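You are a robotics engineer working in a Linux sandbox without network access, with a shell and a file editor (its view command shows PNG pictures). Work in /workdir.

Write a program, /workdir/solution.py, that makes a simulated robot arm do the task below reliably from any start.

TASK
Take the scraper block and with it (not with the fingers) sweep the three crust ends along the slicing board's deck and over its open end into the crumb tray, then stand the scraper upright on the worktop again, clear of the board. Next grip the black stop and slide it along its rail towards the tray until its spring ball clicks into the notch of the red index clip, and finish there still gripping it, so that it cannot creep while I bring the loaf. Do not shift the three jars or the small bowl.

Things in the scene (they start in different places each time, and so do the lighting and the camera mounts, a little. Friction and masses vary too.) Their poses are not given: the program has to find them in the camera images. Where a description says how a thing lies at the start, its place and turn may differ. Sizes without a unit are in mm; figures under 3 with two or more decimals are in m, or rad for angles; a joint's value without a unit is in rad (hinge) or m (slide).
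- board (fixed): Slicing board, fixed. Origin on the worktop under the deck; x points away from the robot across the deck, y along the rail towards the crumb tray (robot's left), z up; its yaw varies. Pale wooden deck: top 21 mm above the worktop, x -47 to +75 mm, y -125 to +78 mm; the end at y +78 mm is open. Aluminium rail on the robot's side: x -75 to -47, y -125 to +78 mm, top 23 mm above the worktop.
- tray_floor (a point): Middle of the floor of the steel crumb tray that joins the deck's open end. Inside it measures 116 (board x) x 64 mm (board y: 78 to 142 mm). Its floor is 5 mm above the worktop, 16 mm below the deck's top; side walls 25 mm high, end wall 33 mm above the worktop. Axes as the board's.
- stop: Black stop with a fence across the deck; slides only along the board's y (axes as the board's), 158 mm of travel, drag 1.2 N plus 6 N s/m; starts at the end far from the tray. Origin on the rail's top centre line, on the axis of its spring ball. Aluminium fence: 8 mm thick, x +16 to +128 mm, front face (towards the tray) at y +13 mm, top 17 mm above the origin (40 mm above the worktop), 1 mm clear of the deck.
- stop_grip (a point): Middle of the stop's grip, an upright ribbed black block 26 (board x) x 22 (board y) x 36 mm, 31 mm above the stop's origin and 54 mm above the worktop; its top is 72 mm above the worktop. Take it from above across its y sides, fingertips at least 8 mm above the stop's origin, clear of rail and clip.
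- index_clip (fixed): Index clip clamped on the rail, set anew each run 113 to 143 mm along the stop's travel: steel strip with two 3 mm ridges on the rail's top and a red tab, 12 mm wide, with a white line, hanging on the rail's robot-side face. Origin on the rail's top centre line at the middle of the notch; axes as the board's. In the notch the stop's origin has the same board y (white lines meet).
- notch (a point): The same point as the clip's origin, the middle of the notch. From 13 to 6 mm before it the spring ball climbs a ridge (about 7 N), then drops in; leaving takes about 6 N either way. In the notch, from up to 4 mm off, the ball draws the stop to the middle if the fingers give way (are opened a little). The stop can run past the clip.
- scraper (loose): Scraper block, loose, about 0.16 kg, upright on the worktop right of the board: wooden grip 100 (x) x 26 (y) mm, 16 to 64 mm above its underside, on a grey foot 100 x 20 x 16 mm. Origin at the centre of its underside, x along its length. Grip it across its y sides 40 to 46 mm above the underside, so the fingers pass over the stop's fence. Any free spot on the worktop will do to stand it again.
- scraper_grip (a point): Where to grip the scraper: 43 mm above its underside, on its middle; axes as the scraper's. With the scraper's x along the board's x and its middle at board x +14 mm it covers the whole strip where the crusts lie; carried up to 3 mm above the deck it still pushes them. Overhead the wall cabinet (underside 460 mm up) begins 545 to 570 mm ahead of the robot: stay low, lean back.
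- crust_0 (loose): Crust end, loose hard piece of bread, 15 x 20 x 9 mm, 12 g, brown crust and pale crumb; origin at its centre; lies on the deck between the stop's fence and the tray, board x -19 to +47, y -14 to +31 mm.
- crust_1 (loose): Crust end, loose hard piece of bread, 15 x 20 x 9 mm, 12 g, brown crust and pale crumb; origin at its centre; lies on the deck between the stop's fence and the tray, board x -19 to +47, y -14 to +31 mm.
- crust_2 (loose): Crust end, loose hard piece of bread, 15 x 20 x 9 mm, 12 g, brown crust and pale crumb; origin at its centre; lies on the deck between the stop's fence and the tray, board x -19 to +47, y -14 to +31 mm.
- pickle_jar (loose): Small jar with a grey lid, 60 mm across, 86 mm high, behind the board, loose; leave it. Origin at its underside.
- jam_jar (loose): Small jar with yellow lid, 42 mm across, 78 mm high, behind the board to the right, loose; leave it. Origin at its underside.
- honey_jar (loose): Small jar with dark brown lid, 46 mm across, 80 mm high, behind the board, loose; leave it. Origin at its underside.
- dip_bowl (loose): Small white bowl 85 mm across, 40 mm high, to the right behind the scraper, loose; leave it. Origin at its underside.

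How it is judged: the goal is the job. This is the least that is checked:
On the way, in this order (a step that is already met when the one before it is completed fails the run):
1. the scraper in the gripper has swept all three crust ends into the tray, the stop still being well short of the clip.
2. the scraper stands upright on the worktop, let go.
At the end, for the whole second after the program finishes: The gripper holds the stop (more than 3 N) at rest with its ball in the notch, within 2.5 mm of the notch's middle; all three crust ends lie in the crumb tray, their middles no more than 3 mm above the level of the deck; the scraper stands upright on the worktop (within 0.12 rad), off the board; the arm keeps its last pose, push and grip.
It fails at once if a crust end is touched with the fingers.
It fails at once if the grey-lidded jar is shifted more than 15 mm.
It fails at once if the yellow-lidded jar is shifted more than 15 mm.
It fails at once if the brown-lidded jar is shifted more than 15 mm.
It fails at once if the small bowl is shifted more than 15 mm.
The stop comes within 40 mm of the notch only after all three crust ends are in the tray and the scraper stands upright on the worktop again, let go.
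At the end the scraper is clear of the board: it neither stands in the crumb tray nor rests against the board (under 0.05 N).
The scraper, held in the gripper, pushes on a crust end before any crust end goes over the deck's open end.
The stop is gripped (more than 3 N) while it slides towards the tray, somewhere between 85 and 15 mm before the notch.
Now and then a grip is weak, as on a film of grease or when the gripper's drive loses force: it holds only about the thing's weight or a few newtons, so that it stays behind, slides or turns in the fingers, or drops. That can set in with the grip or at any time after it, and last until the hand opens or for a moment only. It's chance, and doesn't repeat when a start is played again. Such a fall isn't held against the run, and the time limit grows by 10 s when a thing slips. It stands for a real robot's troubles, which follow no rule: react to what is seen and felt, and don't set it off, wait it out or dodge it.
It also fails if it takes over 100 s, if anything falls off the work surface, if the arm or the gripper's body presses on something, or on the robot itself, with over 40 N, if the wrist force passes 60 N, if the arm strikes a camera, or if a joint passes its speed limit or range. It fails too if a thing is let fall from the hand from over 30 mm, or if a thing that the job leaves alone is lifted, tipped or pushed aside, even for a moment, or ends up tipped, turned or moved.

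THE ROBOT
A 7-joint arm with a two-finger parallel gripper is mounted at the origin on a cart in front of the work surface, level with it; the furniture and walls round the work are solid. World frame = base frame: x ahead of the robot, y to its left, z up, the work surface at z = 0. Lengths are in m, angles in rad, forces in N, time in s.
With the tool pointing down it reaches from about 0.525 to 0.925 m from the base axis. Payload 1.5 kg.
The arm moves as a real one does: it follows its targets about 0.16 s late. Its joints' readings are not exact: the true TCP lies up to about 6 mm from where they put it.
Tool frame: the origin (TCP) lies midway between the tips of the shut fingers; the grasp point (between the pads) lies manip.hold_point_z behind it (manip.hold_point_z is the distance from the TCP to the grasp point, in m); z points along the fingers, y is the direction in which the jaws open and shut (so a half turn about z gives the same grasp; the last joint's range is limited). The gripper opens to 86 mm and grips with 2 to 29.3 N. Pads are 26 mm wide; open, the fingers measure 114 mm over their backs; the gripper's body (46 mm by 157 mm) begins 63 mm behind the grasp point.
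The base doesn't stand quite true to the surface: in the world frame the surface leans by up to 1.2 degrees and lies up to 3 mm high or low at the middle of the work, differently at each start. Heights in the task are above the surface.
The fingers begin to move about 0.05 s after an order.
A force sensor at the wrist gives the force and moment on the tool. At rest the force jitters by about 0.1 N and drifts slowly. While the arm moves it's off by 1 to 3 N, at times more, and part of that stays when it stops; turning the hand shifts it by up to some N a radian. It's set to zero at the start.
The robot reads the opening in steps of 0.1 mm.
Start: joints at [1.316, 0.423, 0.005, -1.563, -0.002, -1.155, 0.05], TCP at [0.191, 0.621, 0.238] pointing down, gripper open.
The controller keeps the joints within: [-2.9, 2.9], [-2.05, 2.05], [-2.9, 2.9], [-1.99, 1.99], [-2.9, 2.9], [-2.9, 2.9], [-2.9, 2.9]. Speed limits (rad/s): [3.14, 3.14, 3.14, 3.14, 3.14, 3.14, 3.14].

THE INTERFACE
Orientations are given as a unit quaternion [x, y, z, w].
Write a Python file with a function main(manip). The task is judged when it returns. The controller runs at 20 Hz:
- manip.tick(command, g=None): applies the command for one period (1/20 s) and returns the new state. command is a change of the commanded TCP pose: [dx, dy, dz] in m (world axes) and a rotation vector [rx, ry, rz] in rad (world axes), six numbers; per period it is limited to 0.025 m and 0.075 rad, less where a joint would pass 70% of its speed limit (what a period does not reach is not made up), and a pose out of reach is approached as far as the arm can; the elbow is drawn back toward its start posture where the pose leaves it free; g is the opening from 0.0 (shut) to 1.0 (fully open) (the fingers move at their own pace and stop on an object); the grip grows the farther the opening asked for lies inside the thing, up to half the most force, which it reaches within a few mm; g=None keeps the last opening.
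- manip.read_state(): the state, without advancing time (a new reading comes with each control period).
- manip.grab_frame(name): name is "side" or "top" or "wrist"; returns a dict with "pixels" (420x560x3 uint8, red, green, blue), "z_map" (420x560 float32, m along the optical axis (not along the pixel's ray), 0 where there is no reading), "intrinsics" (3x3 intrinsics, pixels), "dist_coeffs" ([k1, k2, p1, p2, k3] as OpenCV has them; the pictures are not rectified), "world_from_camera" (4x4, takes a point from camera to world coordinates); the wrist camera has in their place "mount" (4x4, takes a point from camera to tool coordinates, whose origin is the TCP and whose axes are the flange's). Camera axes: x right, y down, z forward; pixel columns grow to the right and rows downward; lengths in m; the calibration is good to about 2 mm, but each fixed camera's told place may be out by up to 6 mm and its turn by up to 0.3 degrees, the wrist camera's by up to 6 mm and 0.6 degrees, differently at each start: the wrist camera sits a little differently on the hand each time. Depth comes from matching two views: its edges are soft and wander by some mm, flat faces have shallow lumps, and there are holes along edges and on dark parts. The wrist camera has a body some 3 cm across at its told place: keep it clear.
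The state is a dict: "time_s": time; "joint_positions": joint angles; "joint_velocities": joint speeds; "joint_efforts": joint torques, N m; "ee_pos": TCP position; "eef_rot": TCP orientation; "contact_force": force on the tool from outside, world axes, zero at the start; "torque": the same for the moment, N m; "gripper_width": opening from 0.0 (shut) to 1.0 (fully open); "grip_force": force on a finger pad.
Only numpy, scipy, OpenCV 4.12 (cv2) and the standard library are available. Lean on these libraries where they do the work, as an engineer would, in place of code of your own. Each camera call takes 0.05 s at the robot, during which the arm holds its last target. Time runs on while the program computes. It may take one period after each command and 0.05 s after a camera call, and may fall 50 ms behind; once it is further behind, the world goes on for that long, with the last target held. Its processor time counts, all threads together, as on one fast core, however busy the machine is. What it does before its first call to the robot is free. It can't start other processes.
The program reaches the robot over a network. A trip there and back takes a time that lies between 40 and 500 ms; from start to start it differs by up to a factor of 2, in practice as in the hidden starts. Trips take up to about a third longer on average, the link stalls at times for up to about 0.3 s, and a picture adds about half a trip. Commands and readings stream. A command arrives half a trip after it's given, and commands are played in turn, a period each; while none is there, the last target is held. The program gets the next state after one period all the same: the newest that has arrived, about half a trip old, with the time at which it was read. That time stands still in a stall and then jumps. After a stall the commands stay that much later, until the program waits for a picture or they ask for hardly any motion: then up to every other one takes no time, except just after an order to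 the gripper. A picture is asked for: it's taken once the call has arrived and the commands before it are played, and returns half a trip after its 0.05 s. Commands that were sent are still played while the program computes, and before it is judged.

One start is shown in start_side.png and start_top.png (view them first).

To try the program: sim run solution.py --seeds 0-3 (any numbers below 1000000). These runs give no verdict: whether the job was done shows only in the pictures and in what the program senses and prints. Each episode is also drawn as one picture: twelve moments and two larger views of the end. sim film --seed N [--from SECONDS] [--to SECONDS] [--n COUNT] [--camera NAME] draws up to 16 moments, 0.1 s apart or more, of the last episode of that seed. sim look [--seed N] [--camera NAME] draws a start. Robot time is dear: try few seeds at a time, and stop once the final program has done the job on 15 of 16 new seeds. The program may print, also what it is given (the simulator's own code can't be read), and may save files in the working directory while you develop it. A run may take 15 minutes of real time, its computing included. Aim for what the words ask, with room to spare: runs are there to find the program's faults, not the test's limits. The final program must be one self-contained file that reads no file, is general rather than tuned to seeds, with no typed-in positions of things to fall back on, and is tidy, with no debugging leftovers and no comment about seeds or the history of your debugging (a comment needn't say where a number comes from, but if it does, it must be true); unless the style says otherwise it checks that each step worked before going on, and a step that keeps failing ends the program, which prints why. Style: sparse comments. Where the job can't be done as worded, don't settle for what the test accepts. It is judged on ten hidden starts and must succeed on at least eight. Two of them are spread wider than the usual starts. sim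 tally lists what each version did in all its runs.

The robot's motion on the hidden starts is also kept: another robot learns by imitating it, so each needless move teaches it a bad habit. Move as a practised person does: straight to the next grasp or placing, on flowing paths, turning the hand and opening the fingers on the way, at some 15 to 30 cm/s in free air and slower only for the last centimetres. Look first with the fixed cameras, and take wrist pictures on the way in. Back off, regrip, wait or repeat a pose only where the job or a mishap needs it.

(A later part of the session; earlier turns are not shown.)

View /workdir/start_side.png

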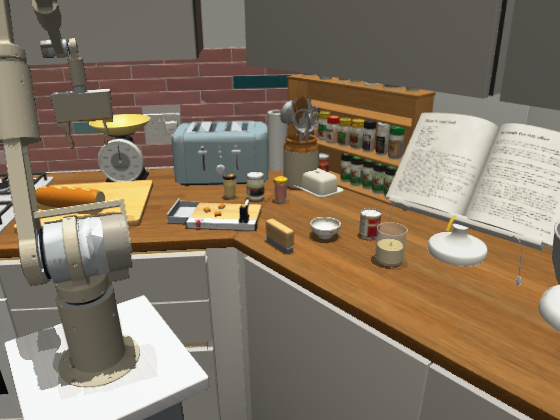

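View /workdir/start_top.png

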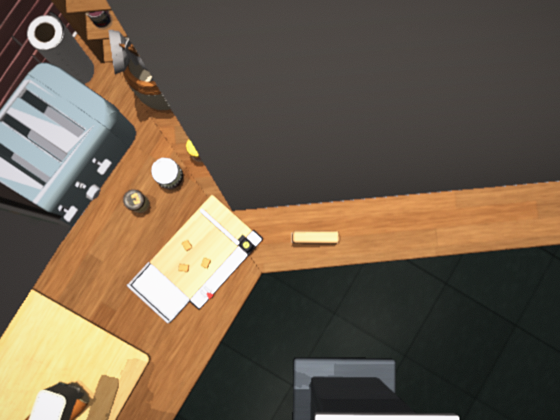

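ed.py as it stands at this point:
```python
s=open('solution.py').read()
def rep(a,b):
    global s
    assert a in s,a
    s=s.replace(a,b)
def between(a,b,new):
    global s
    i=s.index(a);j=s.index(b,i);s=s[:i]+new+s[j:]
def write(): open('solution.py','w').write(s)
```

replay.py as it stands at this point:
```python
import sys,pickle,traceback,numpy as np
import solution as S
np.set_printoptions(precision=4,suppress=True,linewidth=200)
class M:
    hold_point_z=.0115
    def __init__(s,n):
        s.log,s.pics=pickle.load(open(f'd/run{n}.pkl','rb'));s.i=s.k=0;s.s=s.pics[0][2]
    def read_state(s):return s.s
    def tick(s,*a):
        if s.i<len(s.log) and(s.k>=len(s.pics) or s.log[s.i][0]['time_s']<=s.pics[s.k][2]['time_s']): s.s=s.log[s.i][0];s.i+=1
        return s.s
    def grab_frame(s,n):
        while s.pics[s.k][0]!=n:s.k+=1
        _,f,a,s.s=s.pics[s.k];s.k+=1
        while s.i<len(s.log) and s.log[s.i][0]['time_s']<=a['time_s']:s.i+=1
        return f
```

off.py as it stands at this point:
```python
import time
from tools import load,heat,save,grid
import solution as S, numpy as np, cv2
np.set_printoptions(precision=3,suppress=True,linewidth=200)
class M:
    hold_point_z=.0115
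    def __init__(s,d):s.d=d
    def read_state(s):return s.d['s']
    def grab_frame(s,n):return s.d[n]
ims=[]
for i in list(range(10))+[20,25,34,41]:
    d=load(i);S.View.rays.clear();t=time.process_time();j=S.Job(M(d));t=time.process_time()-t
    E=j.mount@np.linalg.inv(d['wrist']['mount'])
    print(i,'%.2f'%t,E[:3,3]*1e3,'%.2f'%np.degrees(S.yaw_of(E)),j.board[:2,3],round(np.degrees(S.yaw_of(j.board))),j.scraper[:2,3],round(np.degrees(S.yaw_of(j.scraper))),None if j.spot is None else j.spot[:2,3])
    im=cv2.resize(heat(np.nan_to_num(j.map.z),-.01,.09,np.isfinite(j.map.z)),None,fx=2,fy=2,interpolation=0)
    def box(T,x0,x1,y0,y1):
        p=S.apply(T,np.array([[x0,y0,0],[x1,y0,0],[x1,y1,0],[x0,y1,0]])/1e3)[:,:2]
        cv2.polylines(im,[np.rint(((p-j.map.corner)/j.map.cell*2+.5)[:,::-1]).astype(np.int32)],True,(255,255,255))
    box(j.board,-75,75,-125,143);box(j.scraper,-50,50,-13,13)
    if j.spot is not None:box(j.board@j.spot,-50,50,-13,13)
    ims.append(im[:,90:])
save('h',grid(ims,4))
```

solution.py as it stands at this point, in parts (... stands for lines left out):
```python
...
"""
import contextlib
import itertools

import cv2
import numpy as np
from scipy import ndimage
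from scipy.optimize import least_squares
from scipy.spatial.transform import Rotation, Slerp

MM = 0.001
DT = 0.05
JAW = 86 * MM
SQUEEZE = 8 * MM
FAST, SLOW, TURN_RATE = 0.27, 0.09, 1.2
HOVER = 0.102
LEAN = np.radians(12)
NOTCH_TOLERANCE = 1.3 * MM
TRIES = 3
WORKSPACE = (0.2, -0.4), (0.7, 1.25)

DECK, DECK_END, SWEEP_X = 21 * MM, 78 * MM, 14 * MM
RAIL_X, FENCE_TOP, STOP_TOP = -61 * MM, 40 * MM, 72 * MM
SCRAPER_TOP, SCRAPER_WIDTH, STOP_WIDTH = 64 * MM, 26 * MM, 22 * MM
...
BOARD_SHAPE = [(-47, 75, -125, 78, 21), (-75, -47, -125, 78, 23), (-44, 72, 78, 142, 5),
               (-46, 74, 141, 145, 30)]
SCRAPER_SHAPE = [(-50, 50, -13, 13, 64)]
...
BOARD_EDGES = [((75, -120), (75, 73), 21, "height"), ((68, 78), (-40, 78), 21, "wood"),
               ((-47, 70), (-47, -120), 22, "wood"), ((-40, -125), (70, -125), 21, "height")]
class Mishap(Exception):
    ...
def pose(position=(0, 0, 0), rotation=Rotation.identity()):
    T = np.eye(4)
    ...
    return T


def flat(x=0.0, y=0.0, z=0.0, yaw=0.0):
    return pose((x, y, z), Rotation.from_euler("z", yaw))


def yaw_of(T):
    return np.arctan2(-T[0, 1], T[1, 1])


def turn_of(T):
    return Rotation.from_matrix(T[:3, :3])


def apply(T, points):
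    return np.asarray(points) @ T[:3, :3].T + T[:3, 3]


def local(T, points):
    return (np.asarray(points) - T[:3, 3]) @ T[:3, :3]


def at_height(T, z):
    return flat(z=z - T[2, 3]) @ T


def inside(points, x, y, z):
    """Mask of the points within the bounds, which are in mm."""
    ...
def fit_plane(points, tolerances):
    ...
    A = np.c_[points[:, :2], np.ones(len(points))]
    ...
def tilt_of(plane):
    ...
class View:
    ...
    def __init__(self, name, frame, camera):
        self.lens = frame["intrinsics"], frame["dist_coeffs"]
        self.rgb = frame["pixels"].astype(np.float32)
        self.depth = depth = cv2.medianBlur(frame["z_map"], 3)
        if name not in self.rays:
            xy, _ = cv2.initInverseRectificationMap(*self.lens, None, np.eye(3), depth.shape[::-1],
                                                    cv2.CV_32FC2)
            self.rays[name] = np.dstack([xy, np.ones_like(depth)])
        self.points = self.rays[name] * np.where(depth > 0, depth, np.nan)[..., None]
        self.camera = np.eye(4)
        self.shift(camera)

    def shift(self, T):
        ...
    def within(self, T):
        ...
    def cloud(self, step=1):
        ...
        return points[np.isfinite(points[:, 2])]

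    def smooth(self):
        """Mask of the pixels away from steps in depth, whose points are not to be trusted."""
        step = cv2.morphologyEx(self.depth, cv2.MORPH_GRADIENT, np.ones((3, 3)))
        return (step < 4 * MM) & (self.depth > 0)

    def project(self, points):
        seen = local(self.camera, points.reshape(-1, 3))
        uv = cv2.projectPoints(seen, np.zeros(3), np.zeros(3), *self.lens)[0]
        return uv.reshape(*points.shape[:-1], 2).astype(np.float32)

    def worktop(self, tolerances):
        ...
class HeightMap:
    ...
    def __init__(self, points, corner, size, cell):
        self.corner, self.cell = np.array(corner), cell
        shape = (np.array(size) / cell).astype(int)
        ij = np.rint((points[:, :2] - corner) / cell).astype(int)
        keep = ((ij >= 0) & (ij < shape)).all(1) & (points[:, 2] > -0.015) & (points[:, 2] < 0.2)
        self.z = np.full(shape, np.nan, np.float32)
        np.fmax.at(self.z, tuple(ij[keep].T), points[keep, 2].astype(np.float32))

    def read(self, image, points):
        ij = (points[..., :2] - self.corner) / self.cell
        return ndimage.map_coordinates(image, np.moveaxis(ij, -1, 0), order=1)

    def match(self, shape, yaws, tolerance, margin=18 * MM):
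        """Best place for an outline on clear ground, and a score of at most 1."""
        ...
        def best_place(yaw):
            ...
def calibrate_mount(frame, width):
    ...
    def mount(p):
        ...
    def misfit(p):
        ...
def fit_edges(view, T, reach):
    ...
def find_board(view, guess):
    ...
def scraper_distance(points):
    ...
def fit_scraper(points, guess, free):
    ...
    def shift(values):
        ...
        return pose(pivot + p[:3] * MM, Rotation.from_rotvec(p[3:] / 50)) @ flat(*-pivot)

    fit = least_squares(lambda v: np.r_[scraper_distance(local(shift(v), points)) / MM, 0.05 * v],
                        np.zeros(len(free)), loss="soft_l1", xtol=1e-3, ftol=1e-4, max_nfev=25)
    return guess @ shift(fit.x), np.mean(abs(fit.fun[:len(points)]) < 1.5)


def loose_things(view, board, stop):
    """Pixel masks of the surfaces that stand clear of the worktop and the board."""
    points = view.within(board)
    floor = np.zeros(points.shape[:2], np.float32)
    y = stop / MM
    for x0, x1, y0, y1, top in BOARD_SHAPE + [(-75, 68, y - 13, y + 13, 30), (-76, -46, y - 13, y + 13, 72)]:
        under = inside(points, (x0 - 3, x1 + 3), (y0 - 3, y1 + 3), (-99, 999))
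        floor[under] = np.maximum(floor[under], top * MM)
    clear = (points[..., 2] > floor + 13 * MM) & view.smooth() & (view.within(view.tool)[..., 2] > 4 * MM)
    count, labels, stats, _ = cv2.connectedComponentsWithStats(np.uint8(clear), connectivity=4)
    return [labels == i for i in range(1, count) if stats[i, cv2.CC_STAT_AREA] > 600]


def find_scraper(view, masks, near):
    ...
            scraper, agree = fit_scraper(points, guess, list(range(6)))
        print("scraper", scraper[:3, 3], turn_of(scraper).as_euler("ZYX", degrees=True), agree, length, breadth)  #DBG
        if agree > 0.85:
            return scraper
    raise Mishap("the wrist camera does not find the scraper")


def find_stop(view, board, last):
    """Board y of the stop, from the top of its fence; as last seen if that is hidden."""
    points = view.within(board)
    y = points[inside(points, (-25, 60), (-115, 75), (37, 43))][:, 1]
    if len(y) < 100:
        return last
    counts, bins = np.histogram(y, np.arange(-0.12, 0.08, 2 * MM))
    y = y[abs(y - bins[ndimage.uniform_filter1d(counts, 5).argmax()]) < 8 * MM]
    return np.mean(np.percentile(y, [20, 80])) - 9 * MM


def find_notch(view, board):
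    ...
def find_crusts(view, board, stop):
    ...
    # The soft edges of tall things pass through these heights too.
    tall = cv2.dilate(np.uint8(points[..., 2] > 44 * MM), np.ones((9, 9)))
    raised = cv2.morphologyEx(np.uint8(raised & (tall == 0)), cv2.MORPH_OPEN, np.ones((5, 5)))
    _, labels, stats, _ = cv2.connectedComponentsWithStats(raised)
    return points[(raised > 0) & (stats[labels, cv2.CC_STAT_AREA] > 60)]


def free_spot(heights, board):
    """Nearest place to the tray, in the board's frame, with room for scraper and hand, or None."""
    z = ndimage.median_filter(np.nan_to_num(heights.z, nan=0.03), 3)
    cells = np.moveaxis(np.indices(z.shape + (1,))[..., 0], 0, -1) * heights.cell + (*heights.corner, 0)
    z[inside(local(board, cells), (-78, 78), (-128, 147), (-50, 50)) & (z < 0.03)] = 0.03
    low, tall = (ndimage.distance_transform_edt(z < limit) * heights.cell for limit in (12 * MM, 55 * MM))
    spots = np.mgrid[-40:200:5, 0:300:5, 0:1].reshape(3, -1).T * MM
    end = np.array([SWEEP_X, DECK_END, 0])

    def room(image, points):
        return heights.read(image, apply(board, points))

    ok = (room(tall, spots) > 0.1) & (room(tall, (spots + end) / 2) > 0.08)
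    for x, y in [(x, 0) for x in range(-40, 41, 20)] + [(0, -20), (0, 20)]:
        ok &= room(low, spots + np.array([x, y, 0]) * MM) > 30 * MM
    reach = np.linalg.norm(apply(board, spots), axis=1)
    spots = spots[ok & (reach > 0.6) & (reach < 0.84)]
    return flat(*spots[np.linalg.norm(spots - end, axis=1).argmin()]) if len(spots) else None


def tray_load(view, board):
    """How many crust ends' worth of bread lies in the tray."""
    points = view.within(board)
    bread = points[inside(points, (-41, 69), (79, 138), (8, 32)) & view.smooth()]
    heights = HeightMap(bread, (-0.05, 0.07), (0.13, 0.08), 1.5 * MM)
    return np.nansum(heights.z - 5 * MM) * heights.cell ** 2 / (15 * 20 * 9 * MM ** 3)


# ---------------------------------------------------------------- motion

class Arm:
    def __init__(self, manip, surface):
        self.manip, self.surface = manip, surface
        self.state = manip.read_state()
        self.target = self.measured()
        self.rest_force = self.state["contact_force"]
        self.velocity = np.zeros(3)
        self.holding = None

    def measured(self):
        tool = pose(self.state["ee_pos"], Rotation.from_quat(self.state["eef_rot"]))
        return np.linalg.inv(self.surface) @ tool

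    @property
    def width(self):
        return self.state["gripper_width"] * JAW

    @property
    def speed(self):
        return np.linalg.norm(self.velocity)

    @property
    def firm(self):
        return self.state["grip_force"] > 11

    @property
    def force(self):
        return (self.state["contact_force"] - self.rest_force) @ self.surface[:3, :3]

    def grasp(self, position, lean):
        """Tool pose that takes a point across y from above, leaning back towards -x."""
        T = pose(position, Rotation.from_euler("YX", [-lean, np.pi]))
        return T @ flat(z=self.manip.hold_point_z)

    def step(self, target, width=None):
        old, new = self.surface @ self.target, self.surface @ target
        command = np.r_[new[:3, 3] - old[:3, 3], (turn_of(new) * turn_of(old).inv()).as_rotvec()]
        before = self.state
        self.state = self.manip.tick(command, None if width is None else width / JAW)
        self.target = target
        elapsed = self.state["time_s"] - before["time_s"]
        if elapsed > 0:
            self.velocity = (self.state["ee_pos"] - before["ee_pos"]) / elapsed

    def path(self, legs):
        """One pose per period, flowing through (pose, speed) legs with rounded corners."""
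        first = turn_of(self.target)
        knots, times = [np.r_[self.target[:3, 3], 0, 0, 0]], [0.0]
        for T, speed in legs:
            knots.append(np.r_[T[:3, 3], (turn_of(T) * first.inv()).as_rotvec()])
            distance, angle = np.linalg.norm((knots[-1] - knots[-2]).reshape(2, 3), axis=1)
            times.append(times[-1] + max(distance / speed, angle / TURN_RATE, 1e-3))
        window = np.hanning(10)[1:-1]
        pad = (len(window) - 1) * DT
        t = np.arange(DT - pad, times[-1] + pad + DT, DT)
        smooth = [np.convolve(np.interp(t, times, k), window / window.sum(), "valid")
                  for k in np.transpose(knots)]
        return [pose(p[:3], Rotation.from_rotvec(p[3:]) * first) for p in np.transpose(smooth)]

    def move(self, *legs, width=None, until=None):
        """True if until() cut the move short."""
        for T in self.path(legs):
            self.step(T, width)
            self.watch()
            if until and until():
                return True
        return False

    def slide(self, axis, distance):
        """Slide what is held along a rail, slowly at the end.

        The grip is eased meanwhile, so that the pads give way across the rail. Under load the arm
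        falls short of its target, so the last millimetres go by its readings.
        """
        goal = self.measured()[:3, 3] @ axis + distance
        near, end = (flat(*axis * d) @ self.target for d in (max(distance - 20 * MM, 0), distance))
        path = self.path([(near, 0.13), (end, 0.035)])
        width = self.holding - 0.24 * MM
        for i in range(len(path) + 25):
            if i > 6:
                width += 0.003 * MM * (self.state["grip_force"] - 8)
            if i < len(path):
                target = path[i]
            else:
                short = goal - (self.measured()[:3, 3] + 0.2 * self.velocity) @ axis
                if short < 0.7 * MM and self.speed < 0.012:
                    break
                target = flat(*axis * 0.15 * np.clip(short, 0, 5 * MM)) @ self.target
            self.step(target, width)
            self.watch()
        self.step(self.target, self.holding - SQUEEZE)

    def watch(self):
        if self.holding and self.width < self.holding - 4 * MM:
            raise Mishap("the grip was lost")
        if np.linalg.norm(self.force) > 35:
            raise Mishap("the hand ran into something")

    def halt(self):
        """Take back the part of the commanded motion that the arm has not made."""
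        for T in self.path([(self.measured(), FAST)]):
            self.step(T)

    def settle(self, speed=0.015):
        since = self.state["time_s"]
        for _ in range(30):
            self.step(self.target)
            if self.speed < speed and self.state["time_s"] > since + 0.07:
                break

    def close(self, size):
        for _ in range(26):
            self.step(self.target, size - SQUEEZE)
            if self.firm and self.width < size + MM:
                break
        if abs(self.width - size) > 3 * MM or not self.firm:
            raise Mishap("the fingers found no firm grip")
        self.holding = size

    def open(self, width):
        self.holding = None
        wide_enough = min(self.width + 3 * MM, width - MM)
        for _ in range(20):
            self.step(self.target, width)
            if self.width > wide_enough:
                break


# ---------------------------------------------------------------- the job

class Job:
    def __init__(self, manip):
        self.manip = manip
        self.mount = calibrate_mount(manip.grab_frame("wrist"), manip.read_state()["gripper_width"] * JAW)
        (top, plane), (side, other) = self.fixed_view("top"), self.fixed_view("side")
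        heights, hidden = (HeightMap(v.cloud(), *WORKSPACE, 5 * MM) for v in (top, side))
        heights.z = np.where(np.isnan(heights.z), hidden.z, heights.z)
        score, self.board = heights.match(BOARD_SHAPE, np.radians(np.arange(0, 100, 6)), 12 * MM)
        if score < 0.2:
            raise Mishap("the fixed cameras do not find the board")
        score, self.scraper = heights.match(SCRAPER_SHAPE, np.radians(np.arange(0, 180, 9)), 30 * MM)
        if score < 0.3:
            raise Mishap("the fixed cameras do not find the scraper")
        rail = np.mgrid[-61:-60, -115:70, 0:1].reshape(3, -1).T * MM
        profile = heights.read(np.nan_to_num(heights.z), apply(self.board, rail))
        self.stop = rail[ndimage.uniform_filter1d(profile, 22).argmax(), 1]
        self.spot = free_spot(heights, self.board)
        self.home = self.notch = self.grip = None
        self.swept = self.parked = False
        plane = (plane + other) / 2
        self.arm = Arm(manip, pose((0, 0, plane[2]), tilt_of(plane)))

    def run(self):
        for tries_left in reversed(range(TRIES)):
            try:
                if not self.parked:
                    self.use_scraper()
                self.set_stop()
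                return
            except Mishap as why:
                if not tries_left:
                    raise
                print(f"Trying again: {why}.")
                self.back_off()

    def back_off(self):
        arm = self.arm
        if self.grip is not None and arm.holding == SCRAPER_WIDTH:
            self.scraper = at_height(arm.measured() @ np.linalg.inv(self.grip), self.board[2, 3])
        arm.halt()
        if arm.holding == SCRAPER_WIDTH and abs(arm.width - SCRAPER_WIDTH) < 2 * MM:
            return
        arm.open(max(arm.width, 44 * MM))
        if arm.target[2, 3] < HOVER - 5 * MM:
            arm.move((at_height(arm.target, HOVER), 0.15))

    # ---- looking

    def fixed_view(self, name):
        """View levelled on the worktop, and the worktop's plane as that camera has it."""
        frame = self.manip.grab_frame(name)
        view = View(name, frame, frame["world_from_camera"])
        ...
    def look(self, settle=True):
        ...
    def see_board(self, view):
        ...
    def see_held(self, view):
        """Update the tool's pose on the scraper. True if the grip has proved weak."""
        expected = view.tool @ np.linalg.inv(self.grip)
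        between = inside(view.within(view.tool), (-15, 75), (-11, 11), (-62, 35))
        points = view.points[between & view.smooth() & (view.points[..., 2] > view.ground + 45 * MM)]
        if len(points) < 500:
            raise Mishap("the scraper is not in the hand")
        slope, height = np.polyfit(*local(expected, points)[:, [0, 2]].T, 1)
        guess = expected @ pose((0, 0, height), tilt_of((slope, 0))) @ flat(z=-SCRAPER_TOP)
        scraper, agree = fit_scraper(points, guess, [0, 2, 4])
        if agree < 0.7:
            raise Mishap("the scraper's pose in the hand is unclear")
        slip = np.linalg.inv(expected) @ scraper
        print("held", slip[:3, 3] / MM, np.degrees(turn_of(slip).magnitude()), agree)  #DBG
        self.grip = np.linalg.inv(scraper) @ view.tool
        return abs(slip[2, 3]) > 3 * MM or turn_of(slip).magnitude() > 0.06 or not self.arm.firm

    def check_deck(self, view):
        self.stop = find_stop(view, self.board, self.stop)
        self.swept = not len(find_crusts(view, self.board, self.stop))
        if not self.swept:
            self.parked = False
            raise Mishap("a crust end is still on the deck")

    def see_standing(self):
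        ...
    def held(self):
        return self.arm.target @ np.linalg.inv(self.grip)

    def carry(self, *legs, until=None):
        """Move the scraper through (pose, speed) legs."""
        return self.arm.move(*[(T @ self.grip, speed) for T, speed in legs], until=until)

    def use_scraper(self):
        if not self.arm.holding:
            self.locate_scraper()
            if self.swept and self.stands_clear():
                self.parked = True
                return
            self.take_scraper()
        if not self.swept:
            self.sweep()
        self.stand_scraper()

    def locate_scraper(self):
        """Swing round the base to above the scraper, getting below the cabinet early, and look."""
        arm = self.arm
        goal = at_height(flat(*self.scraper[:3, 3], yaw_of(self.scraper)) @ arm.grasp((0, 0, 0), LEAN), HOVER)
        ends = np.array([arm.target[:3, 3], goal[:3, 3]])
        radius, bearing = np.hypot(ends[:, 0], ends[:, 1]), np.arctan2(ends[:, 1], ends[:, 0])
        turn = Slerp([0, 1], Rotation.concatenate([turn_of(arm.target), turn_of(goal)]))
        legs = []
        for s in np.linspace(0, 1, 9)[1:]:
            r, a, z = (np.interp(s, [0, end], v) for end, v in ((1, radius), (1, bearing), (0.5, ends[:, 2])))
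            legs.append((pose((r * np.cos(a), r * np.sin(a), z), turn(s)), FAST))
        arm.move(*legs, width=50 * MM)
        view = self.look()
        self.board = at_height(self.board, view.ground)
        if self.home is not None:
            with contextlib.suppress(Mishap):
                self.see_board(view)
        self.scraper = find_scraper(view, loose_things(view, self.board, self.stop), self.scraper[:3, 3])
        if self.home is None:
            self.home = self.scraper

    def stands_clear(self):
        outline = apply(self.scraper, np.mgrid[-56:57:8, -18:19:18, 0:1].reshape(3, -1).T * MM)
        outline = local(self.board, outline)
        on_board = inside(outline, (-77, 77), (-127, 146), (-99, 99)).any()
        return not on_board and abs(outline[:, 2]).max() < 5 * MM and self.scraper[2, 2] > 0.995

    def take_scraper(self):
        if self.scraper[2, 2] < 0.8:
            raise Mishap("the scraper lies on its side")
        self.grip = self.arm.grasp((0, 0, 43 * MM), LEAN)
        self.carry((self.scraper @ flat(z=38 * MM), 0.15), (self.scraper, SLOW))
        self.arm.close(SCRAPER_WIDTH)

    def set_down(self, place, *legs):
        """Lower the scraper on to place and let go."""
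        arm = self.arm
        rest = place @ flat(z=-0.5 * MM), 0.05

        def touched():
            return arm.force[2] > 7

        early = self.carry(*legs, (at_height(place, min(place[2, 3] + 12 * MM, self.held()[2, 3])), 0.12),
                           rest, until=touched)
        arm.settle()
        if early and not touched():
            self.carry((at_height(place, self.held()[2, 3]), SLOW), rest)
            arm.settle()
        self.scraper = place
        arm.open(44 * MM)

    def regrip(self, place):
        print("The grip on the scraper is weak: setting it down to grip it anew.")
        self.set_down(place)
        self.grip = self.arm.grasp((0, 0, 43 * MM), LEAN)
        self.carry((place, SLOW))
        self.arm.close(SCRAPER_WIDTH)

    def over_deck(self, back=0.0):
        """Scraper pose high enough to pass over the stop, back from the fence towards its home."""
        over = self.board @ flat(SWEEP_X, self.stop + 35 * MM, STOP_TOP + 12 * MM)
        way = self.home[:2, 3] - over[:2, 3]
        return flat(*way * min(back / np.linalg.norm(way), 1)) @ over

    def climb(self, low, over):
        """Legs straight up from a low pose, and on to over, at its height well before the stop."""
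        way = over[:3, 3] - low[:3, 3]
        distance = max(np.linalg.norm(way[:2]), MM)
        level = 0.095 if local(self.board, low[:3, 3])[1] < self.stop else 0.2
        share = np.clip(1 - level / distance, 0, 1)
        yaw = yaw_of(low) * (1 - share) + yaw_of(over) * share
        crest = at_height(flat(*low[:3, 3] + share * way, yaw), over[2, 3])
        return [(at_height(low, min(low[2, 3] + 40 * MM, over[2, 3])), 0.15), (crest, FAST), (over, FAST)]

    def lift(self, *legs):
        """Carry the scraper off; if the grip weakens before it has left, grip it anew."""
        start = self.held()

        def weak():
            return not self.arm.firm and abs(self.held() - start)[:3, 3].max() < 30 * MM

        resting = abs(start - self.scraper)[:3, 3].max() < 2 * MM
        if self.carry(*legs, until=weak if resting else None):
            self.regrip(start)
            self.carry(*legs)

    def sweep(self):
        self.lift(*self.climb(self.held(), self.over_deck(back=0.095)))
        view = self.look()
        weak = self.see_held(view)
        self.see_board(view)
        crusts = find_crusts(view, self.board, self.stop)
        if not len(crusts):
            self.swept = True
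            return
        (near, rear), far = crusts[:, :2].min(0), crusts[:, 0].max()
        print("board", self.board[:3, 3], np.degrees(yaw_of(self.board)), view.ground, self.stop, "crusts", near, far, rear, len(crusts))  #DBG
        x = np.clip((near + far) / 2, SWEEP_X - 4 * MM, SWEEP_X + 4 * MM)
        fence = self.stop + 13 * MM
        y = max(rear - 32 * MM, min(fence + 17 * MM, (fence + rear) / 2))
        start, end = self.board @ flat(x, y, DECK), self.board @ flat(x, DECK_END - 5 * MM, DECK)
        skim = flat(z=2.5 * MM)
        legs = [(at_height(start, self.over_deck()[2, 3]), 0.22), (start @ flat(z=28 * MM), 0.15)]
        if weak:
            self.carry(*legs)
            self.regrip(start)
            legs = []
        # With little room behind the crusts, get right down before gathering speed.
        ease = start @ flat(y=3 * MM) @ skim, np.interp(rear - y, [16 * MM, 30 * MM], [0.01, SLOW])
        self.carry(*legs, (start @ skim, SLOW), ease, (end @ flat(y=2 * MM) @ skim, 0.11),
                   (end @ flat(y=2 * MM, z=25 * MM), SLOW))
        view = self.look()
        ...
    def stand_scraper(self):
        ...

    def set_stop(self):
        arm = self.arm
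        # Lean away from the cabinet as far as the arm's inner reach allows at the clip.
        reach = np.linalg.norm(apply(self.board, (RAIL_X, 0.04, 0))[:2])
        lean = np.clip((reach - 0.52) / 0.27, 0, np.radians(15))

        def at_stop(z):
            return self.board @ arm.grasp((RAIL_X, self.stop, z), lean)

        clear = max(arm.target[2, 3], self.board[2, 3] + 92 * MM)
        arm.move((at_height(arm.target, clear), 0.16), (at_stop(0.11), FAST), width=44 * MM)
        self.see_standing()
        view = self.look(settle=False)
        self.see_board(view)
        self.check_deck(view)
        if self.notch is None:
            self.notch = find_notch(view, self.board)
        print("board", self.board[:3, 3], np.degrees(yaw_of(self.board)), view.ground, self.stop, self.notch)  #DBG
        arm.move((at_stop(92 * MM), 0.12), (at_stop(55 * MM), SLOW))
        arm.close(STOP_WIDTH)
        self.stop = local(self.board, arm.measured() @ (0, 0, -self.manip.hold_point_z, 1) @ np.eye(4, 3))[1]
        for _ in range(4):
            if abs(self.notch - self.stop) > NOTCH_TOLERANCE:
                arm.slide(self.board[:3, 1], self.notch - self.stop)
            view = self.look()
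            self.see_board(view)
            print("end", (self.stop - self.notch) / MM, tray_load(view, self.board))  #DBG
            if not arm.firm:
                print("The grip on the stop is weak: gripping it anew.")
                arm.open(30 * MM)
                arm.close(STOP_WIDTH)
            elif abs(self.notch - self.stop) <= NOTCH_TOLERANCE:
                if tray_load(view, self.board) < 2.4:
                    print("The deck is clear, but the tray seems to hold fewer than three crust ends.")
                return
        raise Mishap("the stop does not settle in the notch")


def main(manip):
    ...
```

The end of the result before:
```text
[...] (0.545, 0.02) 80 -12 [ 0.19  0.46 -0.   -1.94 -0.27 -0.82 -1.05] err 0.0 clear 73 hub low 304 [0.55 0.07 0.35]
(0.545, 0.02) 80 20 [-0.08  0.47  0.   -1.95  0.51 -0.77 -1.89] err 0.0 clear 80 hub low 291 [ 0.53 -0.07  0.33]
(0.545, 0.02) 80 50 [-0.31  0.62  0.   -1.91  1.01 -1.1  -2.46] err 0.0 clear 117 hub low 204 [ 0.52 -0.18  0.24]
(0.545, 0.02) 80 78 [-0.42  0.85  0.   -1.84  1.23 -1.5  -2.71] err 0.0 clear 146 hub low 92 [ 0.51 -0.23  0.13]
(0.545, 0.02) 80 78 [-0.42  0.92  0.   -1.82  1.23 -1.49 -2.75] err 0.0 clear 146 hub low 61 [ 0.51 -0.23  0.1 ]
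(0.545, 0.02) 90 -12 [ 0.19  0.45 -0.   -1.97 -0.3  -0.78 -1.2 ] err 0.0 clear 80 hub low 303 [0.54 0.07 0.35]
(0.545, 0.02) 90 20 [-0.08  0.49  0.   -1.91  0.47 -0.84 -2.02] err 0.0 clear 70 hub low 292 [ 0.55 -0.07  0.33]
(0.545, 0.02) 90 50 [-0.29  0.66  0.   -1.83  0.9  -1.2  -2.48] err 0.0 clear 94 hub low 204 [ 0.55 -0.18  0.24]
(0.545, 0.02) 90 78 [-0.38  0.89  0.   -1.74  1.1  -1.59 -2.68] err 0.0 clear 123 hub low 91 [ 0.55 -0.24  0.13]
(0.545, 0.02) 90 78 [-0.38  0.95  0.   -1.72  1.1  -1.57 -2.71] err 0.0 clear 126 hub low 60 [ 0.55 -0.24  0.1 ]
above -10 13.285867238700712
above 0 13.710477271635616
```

```bash
cd /workdir; cp solution.py v_before_righting.py; python3 - <<'E'
from ed import *
rep("TRIES = 3","TRIES = 6")
rep("LEAN = np.radians(12)\n","LEAN, TIP = np.radians(12), np.radians(8)\n")
rep('''def yaw_of(T):
    return np.arctan2(-T[0, 1], T[1, 1])
''','''def yaw_of(T):
    return np.arctan2(T[1, 0], T[0, 0])


def bearing_of(T):
    return np.arctan2(T[1, 3], T[0, 3])


def heading_of(tool):
    """Turn of the hand about the vertical, counted from straight away from the base."""
    return (np.arctan2(tool[0, 1], -tool[1, 1]) - bearing_of(tool) + np.pi) % (2 * np.pi) - np.pi


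def facing(T):
    """T or its half turn, whichever the hand can take with room in its last joint."""
    return T if np.cos(yaw_of(T) - bearing_of(T) - np.pi / 4) > 0 else T @ flat(yaw=np.pi)
''')
between("def loose_things(","def find_stop(",'''def loose_points(view, board, stop):
    """Mask of the pixels on surfaces that stand clear of the worktop and the board."""
    points = view.within(board)
    floor = np.zeros(points.shape[:2], np.float32)
    y = stop / MM
    stop_shape = [(-75, 68, y + 5, y + 13, 40), (-76, -36, y - 13, y + 13, 72)]
    for x0, x1, y0, y1, top in BOARD_SHAPE + stop_shape:
        under = inside(points, (x0 - 3, x1 + 3), (y0 - 3, y1 + 3), (-99, 999))
        floor[under] = np.maximum(floor[under], top * MM)
    return (points[..., 2] > floor + 12 * MM) & view.scene()


def find_scraper(view, loose, near):
    """Pose of the scraper, standing, leaning or lying, among the loose points."""
    wood = view.rgb[..., 0] > 1.2 * view.rgb[..., 2]
    count, labels, stats, _ = cv2.connectedComponentsWithStats(np.uint8(loose & wood), connectivity=4)
    patches = [view.points[labels == i] for i in range(1, count) if stats[i, cv2.CC_STAT_AREA] > 600]
    grey = view.points[loose & ~wood]
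    for points in sorted(patches, key=lambda p: np.linalg.norm(p.mean(0) - near)):
        axes = np.linalg.eigh(np.cov(points.T))[1]
        length, breadth = np.ptp(points @ axes[:, [2, 1]], axis=0)
        if not 65 * MM < length < 115 * MM or breadth > 70 * MM:
            continue
        x = axes[:, 2]
        y = np.cross((0, 0, 1), x) / np.hypot(*x[:2])
        level = pose(points.mean(0), Rotation.from_matrix(np.c_[x, y, np.cross(x, y)]))
        upright = level @ flat(z=np.percentile(local(level, points)[:, 2], 90) - SCRAPER_TOP)
        if abs(x[2]) < 0.04:
            scraper, agree = fit_scraper(points, flat(*upright[:3, 3], yaw_of(level)), [0, 1, 2, 5])
            print("scraper", scraper[:3, 3], np.degrees(yaw_of(scraper)), agree, length, breadth)  #DBG
            if agree > 0.93:
                return facing(scraper)
        # On its side only the foot tells which way round it is.
        y = axes[:, 0] * np.sign(axes[2, 0])
        side = pose(points.mean(0), Rotation.from_matrix(np.c_[x, y, np.cross(x, y)]))
        lying = [side @ pose((0, -SCRAPER_WIDTH / 2, 0), Rotation.from_euler("y", a)) @ flat(z=-40 * MM)
                 for a in (0, np.pi)]
        fits = [fit_scraper(points, guess, list(range(6))) for guess in [upright] + lying]
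        scraper, agree = max(fits, key=lambda fit: fit[1] + np.sum(
            abs(scraper_distance(local(fit[0], grey))) < 2 * MM) / len(points))
        print("fallen", scraper[:3, 3], turn_of(scraper).as_euler("ZYX", degrees=True), agree, [f[1] for f in fits], length, breadth)  #DBG
        if agree > 0.8:
            return facing(scraper) if scraper[2, 2] > 0.75 else scraper
    return None


''')
rep('''    def project(self''','''    def scene(self):
        """Mask of the trusted pixels of a wrist view that do not show the hand."""
        return self.smooth() & ~inside(self.within(self.tool), (-50, 50), (-99, 99), (-150, 4))

    def project(self''')
rep('''        self.camera = np.eye(4)
''','''        self.camera = np.eye(4)
        self.tool = self.ground = None
''')
between("def free_spot(","def tray_load(",'''def free_places(heights, board):
    """Two free places: the nearest to the tray for standing the scraper (in the board's frame),
    and one with room to tip it over with the hand laid flat. Either may be None."""
    z = ndimage.median_filter(np.nan_to_num(heights.z, nan=0.02), 3)
    cells = heights.cells()
    z[inside(local(board, cells), (-78, 78), (-128, 147), (-50, 50)) & (z < 0.03)] = 0.03
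    low, middling, tall = (ndimage.distance_transform_edt(z < limit * MM) * heights.cell
                           for limit in (12, 25, 55))

    spots = np.mgrid[-40:200:5, 0:300:5, 0:1].reshape(3, -1).T * MM
    end = np.array([SWEEP_X, DECK_END, 0])
    reach = np.linalg.norm(apply(board, spots), axis=1)
    ok = ((reach > 0.6) & (reach < 0.84) & (heights.read(tall, apply(board, spots)) > 0.1)
          & (heights.read(tall, apply(board, (spots + end) / 2)) > 0.08))
    for x, y in [(x, 0) for x in range(-40, 41, 20)] + [(0, -20), (0, 20)]:
        ok &= heights.read(low, apply(board, spots + np.array([x, y, 0]) * MM)) > 30 * MM
    spot = flat(*min(spots[ok], key=lambda s: np.linalg.norm(s - end))) if ok.any() else None

    cells = cells.reshape(-1, 3)
    reach = np.linalg.norm(cells, axis=1)
    ok = (reach > 0.535) & (reach < 0.58) & (local(board, cells)[:, 1] < -0.2)
    cells, along = cells[ok], np.cross((0, 0, 1), cells[ok]) / reach[ok, None]
    ok = np.all([heights.read(low, cells + d * along) > 38 * MM for d in (-0.03, 0, 0.03)]
                + [heights.read(middling, cells - d * along) > 0.085 for d in (0, 0.08, 0.16)], 0)
    if not ok.any():
        return spot, None
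    station = flat(*min(cells[ok], key=lambda c: c[0] + 0.15 * abs(c[1])))
    return spot, station @ flat(yaw=bearing_of(station) + np.pi / 2)


''')
rep('''    def read(self, image''','''    def cells(self):
        return np.moveaxis(np.indices(self.z.shape + (1,))[..., 0], 0, -1) * self.cell + (*self.corner, 0)

    def read(self, image''')
between("    def path(self","    def move(self",'''    def lean_within_reach(self, T, most):
        """How far the hand can lean back at T before the wrist comes too near the base."""
        leans = np.linspace(most, 0, 7)
        wrists = T[:2, 3] - np.outer(np.sin(leans), T[:2, 0]) * WRIST_TO_TCP
        return leans[np.linalg.norm(wrists, axis=1) > 0.505].max(initial=0)

    def path(self, legs):
        """One pose per period, flowing through (pose, speed) legs with rounded corners."""
        poses = np.array([self.target] + [T for T, _ in legs])
        turns = Rotation.from_matrix(poses[:, :3, :3])
        travel = np.linalg.norm(np.diff(poses[:, :3, 3], axis=0), axis=1) / [speed for _, speed in legs]
        turning = (turns[1:] * turns[:-1].inv()).magnitude() / TURN_RATE
        times = np.r_[0, np.cumsum(np.maximum(travel, turning) + 1e-4)]
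        window = np.hanning(10)[1:-1]
        pad = (len(window) - 1) * DT
        t = np.clip(np.arange(DT - pad, times[-1] + pad + DT, DT), 0, times[-1])
        positions, turns = interp1d(times, poses[:, :3, 3], axis=0)(t), Slerp(times, turns)(t)
        spans = [slice(i, i + len(window)) for i in range(len(t) - len(window) + 1)]
        return [pose(np.average(positions[s], 0, window), turns[s].mean(window)) for s in spans]

    def swing(self, goal, start=None):
        """Legs round the base to goal, at its height by half way so as to get below the cabinet."""
        ends = self.target if start is None else start, goal
        polar = interp1d([0, 1], [(np.hypot(*T[:2, 3]), bearing_of(T), heading_of(T)) for T in ends], axis=0)
        tilt = Slerp([0, 1], Rotation.from_matrix(
            [(flat(yaw=-bearing_of(T) - heading_of(T)) @ T)[:3, :3] for T in ends]))
        legs = []
        for s in np.linspace(0, 1, 9)[1:]:
            radius, bearing, heading = polar(s)
            z = np.interp(s, [0, 0.5], [T[2, 3] for T in ends])
            legs.append((flat(yaw=bearing) @ flat(radius, 0, z, heading) @ pose(rotation=tilt(s)), FAST))
        return legs

''')
rep("from scipy.optimize","from scipy.interpolate import interp1d\nfrom scipy.optimize")
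rep("JAW = 86 * MM\nSQUEEZE = 8 * MM","JAW, WRIST_TO_TCP = 86 * MM, 275 * MM\nSQUEEZE, EASE = 8 * MM, 0.24 * MM")
rep("self.holding - 0.24 * MM","self.holding - EASE")
rep('''        self.holding = None

    def measured''','''        self.holding = None
        self.faltered = False

    def measured''')
rep('''    def watch(self):
''','''    def watch(self):
        self.faltered |= not self.firm
''')
rep('''> 35:
''','''> 35:
            self.faltered = True
''')
rep("        self.holding = size\n","        self.holding, self.faltered = size, False\n")
rep('''        self.spot = free_spot(heights, self.board)
''','''        heights.z[inside(local(self.scraper, heights.cells()), (-64, 64), (-26, 26), (-1, 1))] = 0
        self.furniture = heights
        self.spot, self.station = free_places(heights, self.board)
''')
between("    def back_off(self","    # ---- looking",'''    def back_off(self):
        arm = self.arm
        if arm.holding and not self.parked:
            self.scraper = arm.measured() @ np.linalg.inv(self.grip)
        arm.halt()
        if arm.holding and not self.parked and arm.width > arm.holding - 2 * MM:
            return
        arm.open(min(max(arm.width + 10 * MM, 44 * MM), JAW))
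        if arm.target[2, 3] < HOVER - 5 * MM:
            arm.move((at_height(arm.target, HOVER), 0.15))

''')
between("        if len(points) < 500:","    def check_deck",'''        shaken, self.arm.faltered = self.arm.faltered, True
        if len(points) < 500:
            raise Mishap("the scraper is not in the hand")
        slope, height = np.polyfit(*local(expected, points)[:, [0, 2]].T, 1)
        guess = expected @ pose((0, 0, height), tilt_of((slope, 0))) @ flat(z=-SCRAPER_TOP)
        scraper, agree = fit_scraper(points, guess, [0, 2, 4])
        slip = np.linalg.inv(expected) @ scraper
        turn = turn_of(slip).magnitude()
        print("held", slip[:3, 3] / MM, np.degrees(turn), agree)  #DBG
        if agree < 0.85 or turn > 0.4:
            raise Mishap("the scraper has turned in the hand")
        self.grip, self.arm.faltered = np.linalg.inv(scraper) @ view.tool, False
        return shaken or abs(slip[2, 3]) > 3 * MM or turn > 0.06

''')
between("    def use_scraper(","    def stands_clear",'''    def use_scraper(self):
        arm = self.arm
        if arm.holding and arm.faltered:
            self.set_down_anyhow()
        if not arm.holding:
            view = self.locate_scraper()
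            for _ in range(3):
                if self.scraper[2, 2] < 0.75:
                    self.right_scraper(view)
                    view = self.locate_scraper()
            if self.swept and self.stands_clear():
                self.parked = True
                return
            if self.scraper[2, 2] < 0.75:
                raise Mishap("the scraper will not stand up")
            # The lean is counted from the vertical, also when the scraper rests askew.
            lean = arm.lean_within_reach(self.scraper, LEAN) - np.arcsin(self.scraper[2, 0])
            grips = [arm.grasp((x * MM, 0, 43 * MM), lean) for x in (0, 12, -12, 24, -24)]
            self.take(self.roomiest(view, grips, OPENING), OPENING, SCRAPER_WIDTH)
        if not self.swept:
            self.sweep()
        self.stand_scraper()

    def locate_scraper(self):
        arm = self.arm
        for _ in range(2):
            above = facing(flat(*self.scraper[:3, 3], yaw_of(self.scraper)))
            if self.home is not None:
                above = above @ flat(x=-45 * MM)
            hover = at_height(above @ arm.grasp((0, 0, 0), arm.lean_within_reach(above, LEAN)), HOVER)
            arm.move(*arm.swing(hover), width=OPENING)
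            view = self.look()
            self.board = at_height(self.board, view.ground)
            if self.home is not None:
                with contextlib.suppress(Mishap):
                    self.see_board(view)
            found = find_scraper(view, loose_points(view, self.board, self.stop), self.scraper[:3, 3])
            if found is not None:
                self.scraper = found
                self.home = found if self.home is None else self.home
                return view
            self.scraper[:2, 3] = self.see_newcomer()
        raise Mishap("the wrist camera does not find the scraper")

    def see_newcomer(self):
        """Where the top camera sees something low that is not part of the furniture."""
        now = HeightMap(self.fixed_view("top")[0].cloud(), *WORKSPACE, self.furniture.cell)
        new = ndimage.binary_opening((now.z > self.furniture.z + 12 * MM) & (now.z < 0.09), np.ones((3, 3)))
        labels, count = ndimage.label(new)
        if not count:
            raise Mishap("the scraper is nowhere to be seen")
        return now.cells()[labels == np.bincount(labels[new]).argmax()].mean(0)[:2]

    def roomiest(self, view, grips, opening):
        """The first of the tool poses on the scraper that leaves room for fingers, body and camera."""
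        points = local(self.scraper, view.points[::2, ::2][view.scene()[::2, ::2]])
        points = points[np.linalg.norm(points, axis=1) < 0.2]
        points = points[scraper_distance(points) > 5 * MM]
        backs = opening / 2 / MM + 12
        hand = [((-16, 16), (-backs, backs), (-70, 0)), ((-26, 26), (-82, 82), (-250, -70)),
                ((65, 103), (-20, 20), (-250, -114))]
        hits = [max(sum(inside(local(grip, points), *part).sum() for part in hand), 3) for grip in grips]
        print("hits", hits)  #DBG
        if min(hits) > 40:
            raise Mishap("there is no room for the fingers beside the scraper")
        return grips[np.argmin(hits)]

    def take(self, grip, opening, size):
        arm = self.arm
        self.grip, goal = grip, self.scraper @ grip
        near = flat(z=38 * MM) @ goal
        legs = [(near, 0.15), (goal, SLOW)]
        offset = np.linalg.inv(at_height(goal, arm.target[2, 3])) @ arm.target
        if np.linalg.norm(offset[:3, 3]) > 35 * MM or turn_of(offset).magnitude() > 0.3:
            legs = arm.swing(at_height(goal, max(arm.target[2, 3], near[2, 3]))) + legs
        arm.move(*legs, width=opening)
        arm.close(size)

    def right_scraper(self, view):
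        """Take the lying scraper to a free place and tip it twice: on to its end, then on to its foot."""
        print("The scraper has fallen over: standing it up.")
        arm = self.arm
        if self.station is None:
            raise Mishap("there is no room to stand the scraper up")
        station = at_height(self.station, view.ground)
        opening = SCRAPER_TOP + 13 * MM
        side = pose((0, 4 * MM, SCRAPER_TOP / 2), Rotation.from_euler("x", -np.pi / 2))
        choices = [(x * MM, yaw) for yaw in (0, np.pi) for x in (0, 12, -8, 24, 36, -22, -36)]
        grips = [side @ flat(x, yaw=yaw) @ arm.grasp((0, 0, 0), -TIP) for x, yaw in choices]
        grip = self.roomiest(view, [g for g in grips if abs(heading_of(self.scraper @ g)) < 2.6], opening)
        x, yaw = next(choice for choice, g in zip(choices, grips) if g is grip)
        self.take(grip, opening, SCRAPER_TOP)
        over = station @ arm.grasp((0, 0, 0.105), -TIP)
        up = at_height(arm.target, over[2, 3])
        arm.move((up, 0.15), *arm.swing(over, up))
        if yaw or not -10 * MM < x < 30 * MM:
            # This grip does not suit the tipping, so lay the scraper down for a better one.
            self.set_down(station @ arm.grasp((0, 0, 17 * MM), -TIP) @ np.linalg.inv(grip), width=opening)
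            arm.move((over, 0.15))
            return
        self.tip(station, 50 * MM + x, opening)
        end = pose((28 * MM, 0, 43 * MM), Rotation.from_matrix([[0, 0, 1], [0, -1, 0], [1, 0, 0]]))
        self.take(end @ arm.grasp((0, 0, 0), -TIP), OPENING, SCRAPER_WIDTH)
        self.tip(station, 43 * MM, OPENING)

    def tip(self, station, height, opening):
        """Lay the hand back by a right angle, set the scraper down, and come up clear of it."""
        arm = self.arm

        def hand(z, lean, back=0.0):
            return station @ arm.grasp((-back, 0, z), lean)

        laid = np.pi / 2 - TIP
        arm.move((at_height(arm.target, hand(0.1, 0)[2, 3]), 0.15), (hand(0.1, -TIP), 0.15), (hand(0.095, laid), 0.15))
        self.set_down(hand(height, laid) @ np.linalg.inv(self.grip), width=opening)
        arm.move((hand(height + 8 * MM, laid, 0.075), SLOW), (hand(0.13, 0, 0.075), 0.15))

''')
between("    def take_scraper(","    def regrip(",'''    def set_down(self, place, *legs, width=OPENING):
        """Lower the scraper on to place and let go."""
        arm = self.arm
        near = at_height(place, min(place[2, 3] + 12 * MM, self.held()[2, 3]))
        rest = flat(z=-0.5 * MM) @ place, 0.05

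        def touched():
            return arm.force[2] > 7

        def upset():
            return (touched() or arm.faltered) and abs(self.held() - place)[:2, 3].max() < 20 * MM

        if self.carry(*legs, (near, 0.11), rest, until=upset):
            # It may hang lower than thought: an eased grip lets it slide back up.
            arm.step(arm.target, arm.holding - EASE)
            if touched():
                arm.halt()
            if not touched():
                self.carry((at_height(place, self.held()[2, 3]), SLOW), rest)
        arm.settle()
        self.scraper = place.copy()
        arm.open(width)

    def set_down_anyhow(self):
        """Put the scraper back where it came from when its pose in the hand is not known."""
        arm = self.arm
        self.grip = arm.grasp((0, 0, 55 * MM), LEAN)
        up = at_height(arm.target, 0.125)
        arm.move((up, 0.15), *arm.swing(at_height(self.home @ self.grip, 0.125), up))
        self.set_down(self.home, width=min(arm.holding + 18 * MM, JAW))
        arm.move((at_height(arm.target, HOVER + 15 * MM), 0.15))

''')
rep("HOVER = 0.102","HOVER, OPENING = 0.102, 46 * MM")
s=open('solution.py').read() if 0 else None
import ed
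ed.s=ed.s.replace("44 * MM), JAW","OPENING), JAW").replace("width=44 * MM","width=OPENING")
between("        # Lean away from","        def at_stop",'''        lean = arm.lean_within_reach(self.board @ flat(RAIL_X - 15 * MM, 40 * MM), np.radians(15))

''')
rep("self.home = found if self.home is None","self.home = found.copy() if self.home is None")
write()
E
python3 - <<'E'
from replay import *
import time
for n in (14,15,17,10):
    m=M(n);j=S.Job(m);print(n,'station',None if j.station is None else j.station[:2,3])
    for p in [q for q in m.pics[3:] if q[0]=='wrist'][{14:1,15:1,17:-1,10:0}[n]:][:1]:
        m.pics=[p];m.k=0;m.s=p[3];m.i=10**6
        v=j.look(False);j.board=S.at_height(j.board,v.ground)
        try:j.see_board(v)
        except S.Mishap as e:print(e)
        t=time.process_time();T=S.find_scraper(v,S.loose_points(v,j.board,j.stop),v.tool[:3,3]);print(time.process_time()-t)
        j.scraper=T;j.take=lambda *a:1/0
        try:j.right_scraper(v) if n!=10 else j.roomiest(v,[j.arm.grasp((x*.001,0,.043),S.LEAN) for x in(0,12,-12,24,-24)],.046)
        except Exception as e:print(repr(e))
        print(time.process_time()-t)
t=time.process_time();p=j.arm.path(j.arm.swing(j.arm.target@S.flat(.3,.3)));print(len(p),time.process_time()-t)
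E
sed -i 's/None if j.spot is None else j.spot\[:2,3\])/None if j.spot is None else j.spot[:2,3],None if j.station is None else j.station[:2,3])/; s/j\.map/j.furniture/g' off.py; python3 off.py
```

```text
14 station [ 0.535 -0.005]
scraper [ 0.5907  0.1339 -0.0377] -101.83397073513494 0.40074906367041196 0.09566719086821351 0.04781238757388795
fallen [0.554  0.1375 0.0117] [84.491  -0.1476 89.9205] 1.0 [np.float64(0.3857677902621723), np.float64(1.0), np.float64(1.0)] 0.09566719086821351 0.04781238757388795
0.09274454999999993
The scraper has fallen over: standing it up.
hits [np.int64(67), np.int64(41), np.int64(80), np.int64(23), np.int64(4), np.int64(87), np.int64(50), np.int64(61), np.int64(47), np.int64(75), np.int64(30), np.int64(15), np.int64(86), np.int64(48)]
ZeroDivisionError('division by zero')
0.12715633000000004
15 station [ 0.535 -0.005]
scraper [ 0.4802  0.1988 -0.0405] -98.81269136075494 0.5816135084427767 0.09842552943119831 0.047506362064950514
fallen [0.5136 0.1913 0.0095] [-102.1875   -0.1212   89.7728] 0.99812382739212 [np.float64(0.5666041275797373), np.float64(0.99812382739212), np.float64(0.99812382739212)] 0.09842552943119831 0.047506362064950514
0.08416274000000001
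The scraper has fallen over: standing it up.
hits [3, 3, 3, 3, 3, 3, 3, 3, 3, 3, 3, 3, 3, 3]
ZeroDivisionError('division by zero')
0.11631240999999992
17 station [ 0.535 -0.005]
the wrist camera does not find the board
scraper [ 0.5058  0.4608 -0.0176] -130.58770175188695 0.4892367906066536 0.09652258748025222 0.04798707148709339
fallen [0.4742 0.4898 0.0324] [47.5935  0.0943 89.9734] 0.9980430528375733 [np.float64(0.487279843444227), np.float64(0.9628180039138943), np.float64(0.9980430528375733)] 0.09652258748025222 0.04798707148709339
0.0731347200000001
The scraper has fallen over: standing it up.
hits [np.int64(71), np.int64(21), np.int64(71), 3, 3, np.int64(42), np.int64(18)]
ZeroDivisionError('division by zero')
0.0952194190000002
10 station [ 0.535 -0.01 ]
the wrist camera does not find the board
scraper [ 0.5403  0.0367 -0.0037] -95.90150414281891 0.9923954372623575 0.09622583160109434 0.02399223185653565
0.04779834999999988
hits [3, 3, 3, 3, 3]
0.06493629999999984
40 0.003409609999999841
0 0.41 [ 3.96  -1.068  1.856] 0.64 [0.48 0.42] 48 [0.525 0.015] 78 [0.1  0.18] [ 0.55 -0.12]
1 0.41 [3.194 4.768 0.952] 0.16 [0.435 0.41 ] 64 [ 0.515 -0.01 ] 96 [0.15 0.08] [ 0.535 -0.005]
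2 0.39 [ 5.153 -0.306 -0.219] -0.49 [0.495 0.415] 50 [0.545 0.05 ] 120 [0.015 0.195] [ 0.535 -0.005]
3 0.40 [0.351 0.588 2.256] 0.46 [0.475 0.405] 58 [0.55 0.09] 93 [0.15  0.095] [ 0.535 -0.035]
4 0.38 [-0.061  0.657 -4.639] 0.40 [0.475 0.42 ] 48 [0.51  0.095] 96 [0.105 0.185] None
5 0.39 [-3.174 -0.683 -2.613] -0.08 [0.49 0.44] 52 [0.49  0.185] 96 [0.075 0.195] [ 0.535 -0.005]
6 0.38 [ 0.706 -1.06   4.393] 0.49 [0.47  0.405] 56 [ 0.53  -0.035] 93 [0.105 0.18 ] [ 0.535 -0.03 ]
7 0.40 [1.082 2.338 1.291] 0.25 [0.49 0.4 ] 52 [0.52 0.15] 105 [0.015 0.195] [ 0.535 -0.025]
8 0.39 [2.314 2.775 1.386] -0.22 [0.485 0.465] 60 [0.52 0.18] 108 [0.135 0.165] [ 0.535 -0.005]
9 0.43 [ 0.663 -1.743  1.373] -0.03 [0.52 0.36] 60 [0.53  0.155] 111 [0.025 0.195] [ 0.535 -0.015]
20 0.45 [0.561 0.481 2.027] 0.21 [0.465 0.385] 58 [0.5   0.175] 102 [0.105 0.18 ] [ 0.535 -0.005]
25 0.46 [3.519 4.495 0.521] 0.57 [0.47  0.405] 56 [0.54 0.02] 72 [0.15 0.08] [ 0.535 -0.005]
34 0.45 [4.461 3.127 1.097] 0.09 [0.46  0.375] 58 [0.515 0.18 ] 126 [0.105 0.18 ] [ 0.535 -0.02 ]
41 0.45 [-2.504  0.83   4.069] -0.06 [0.54  0.355] 56 [0.56 0.  ] 96 [0.015 0.2  ] [ 0.535 -0.015]
```

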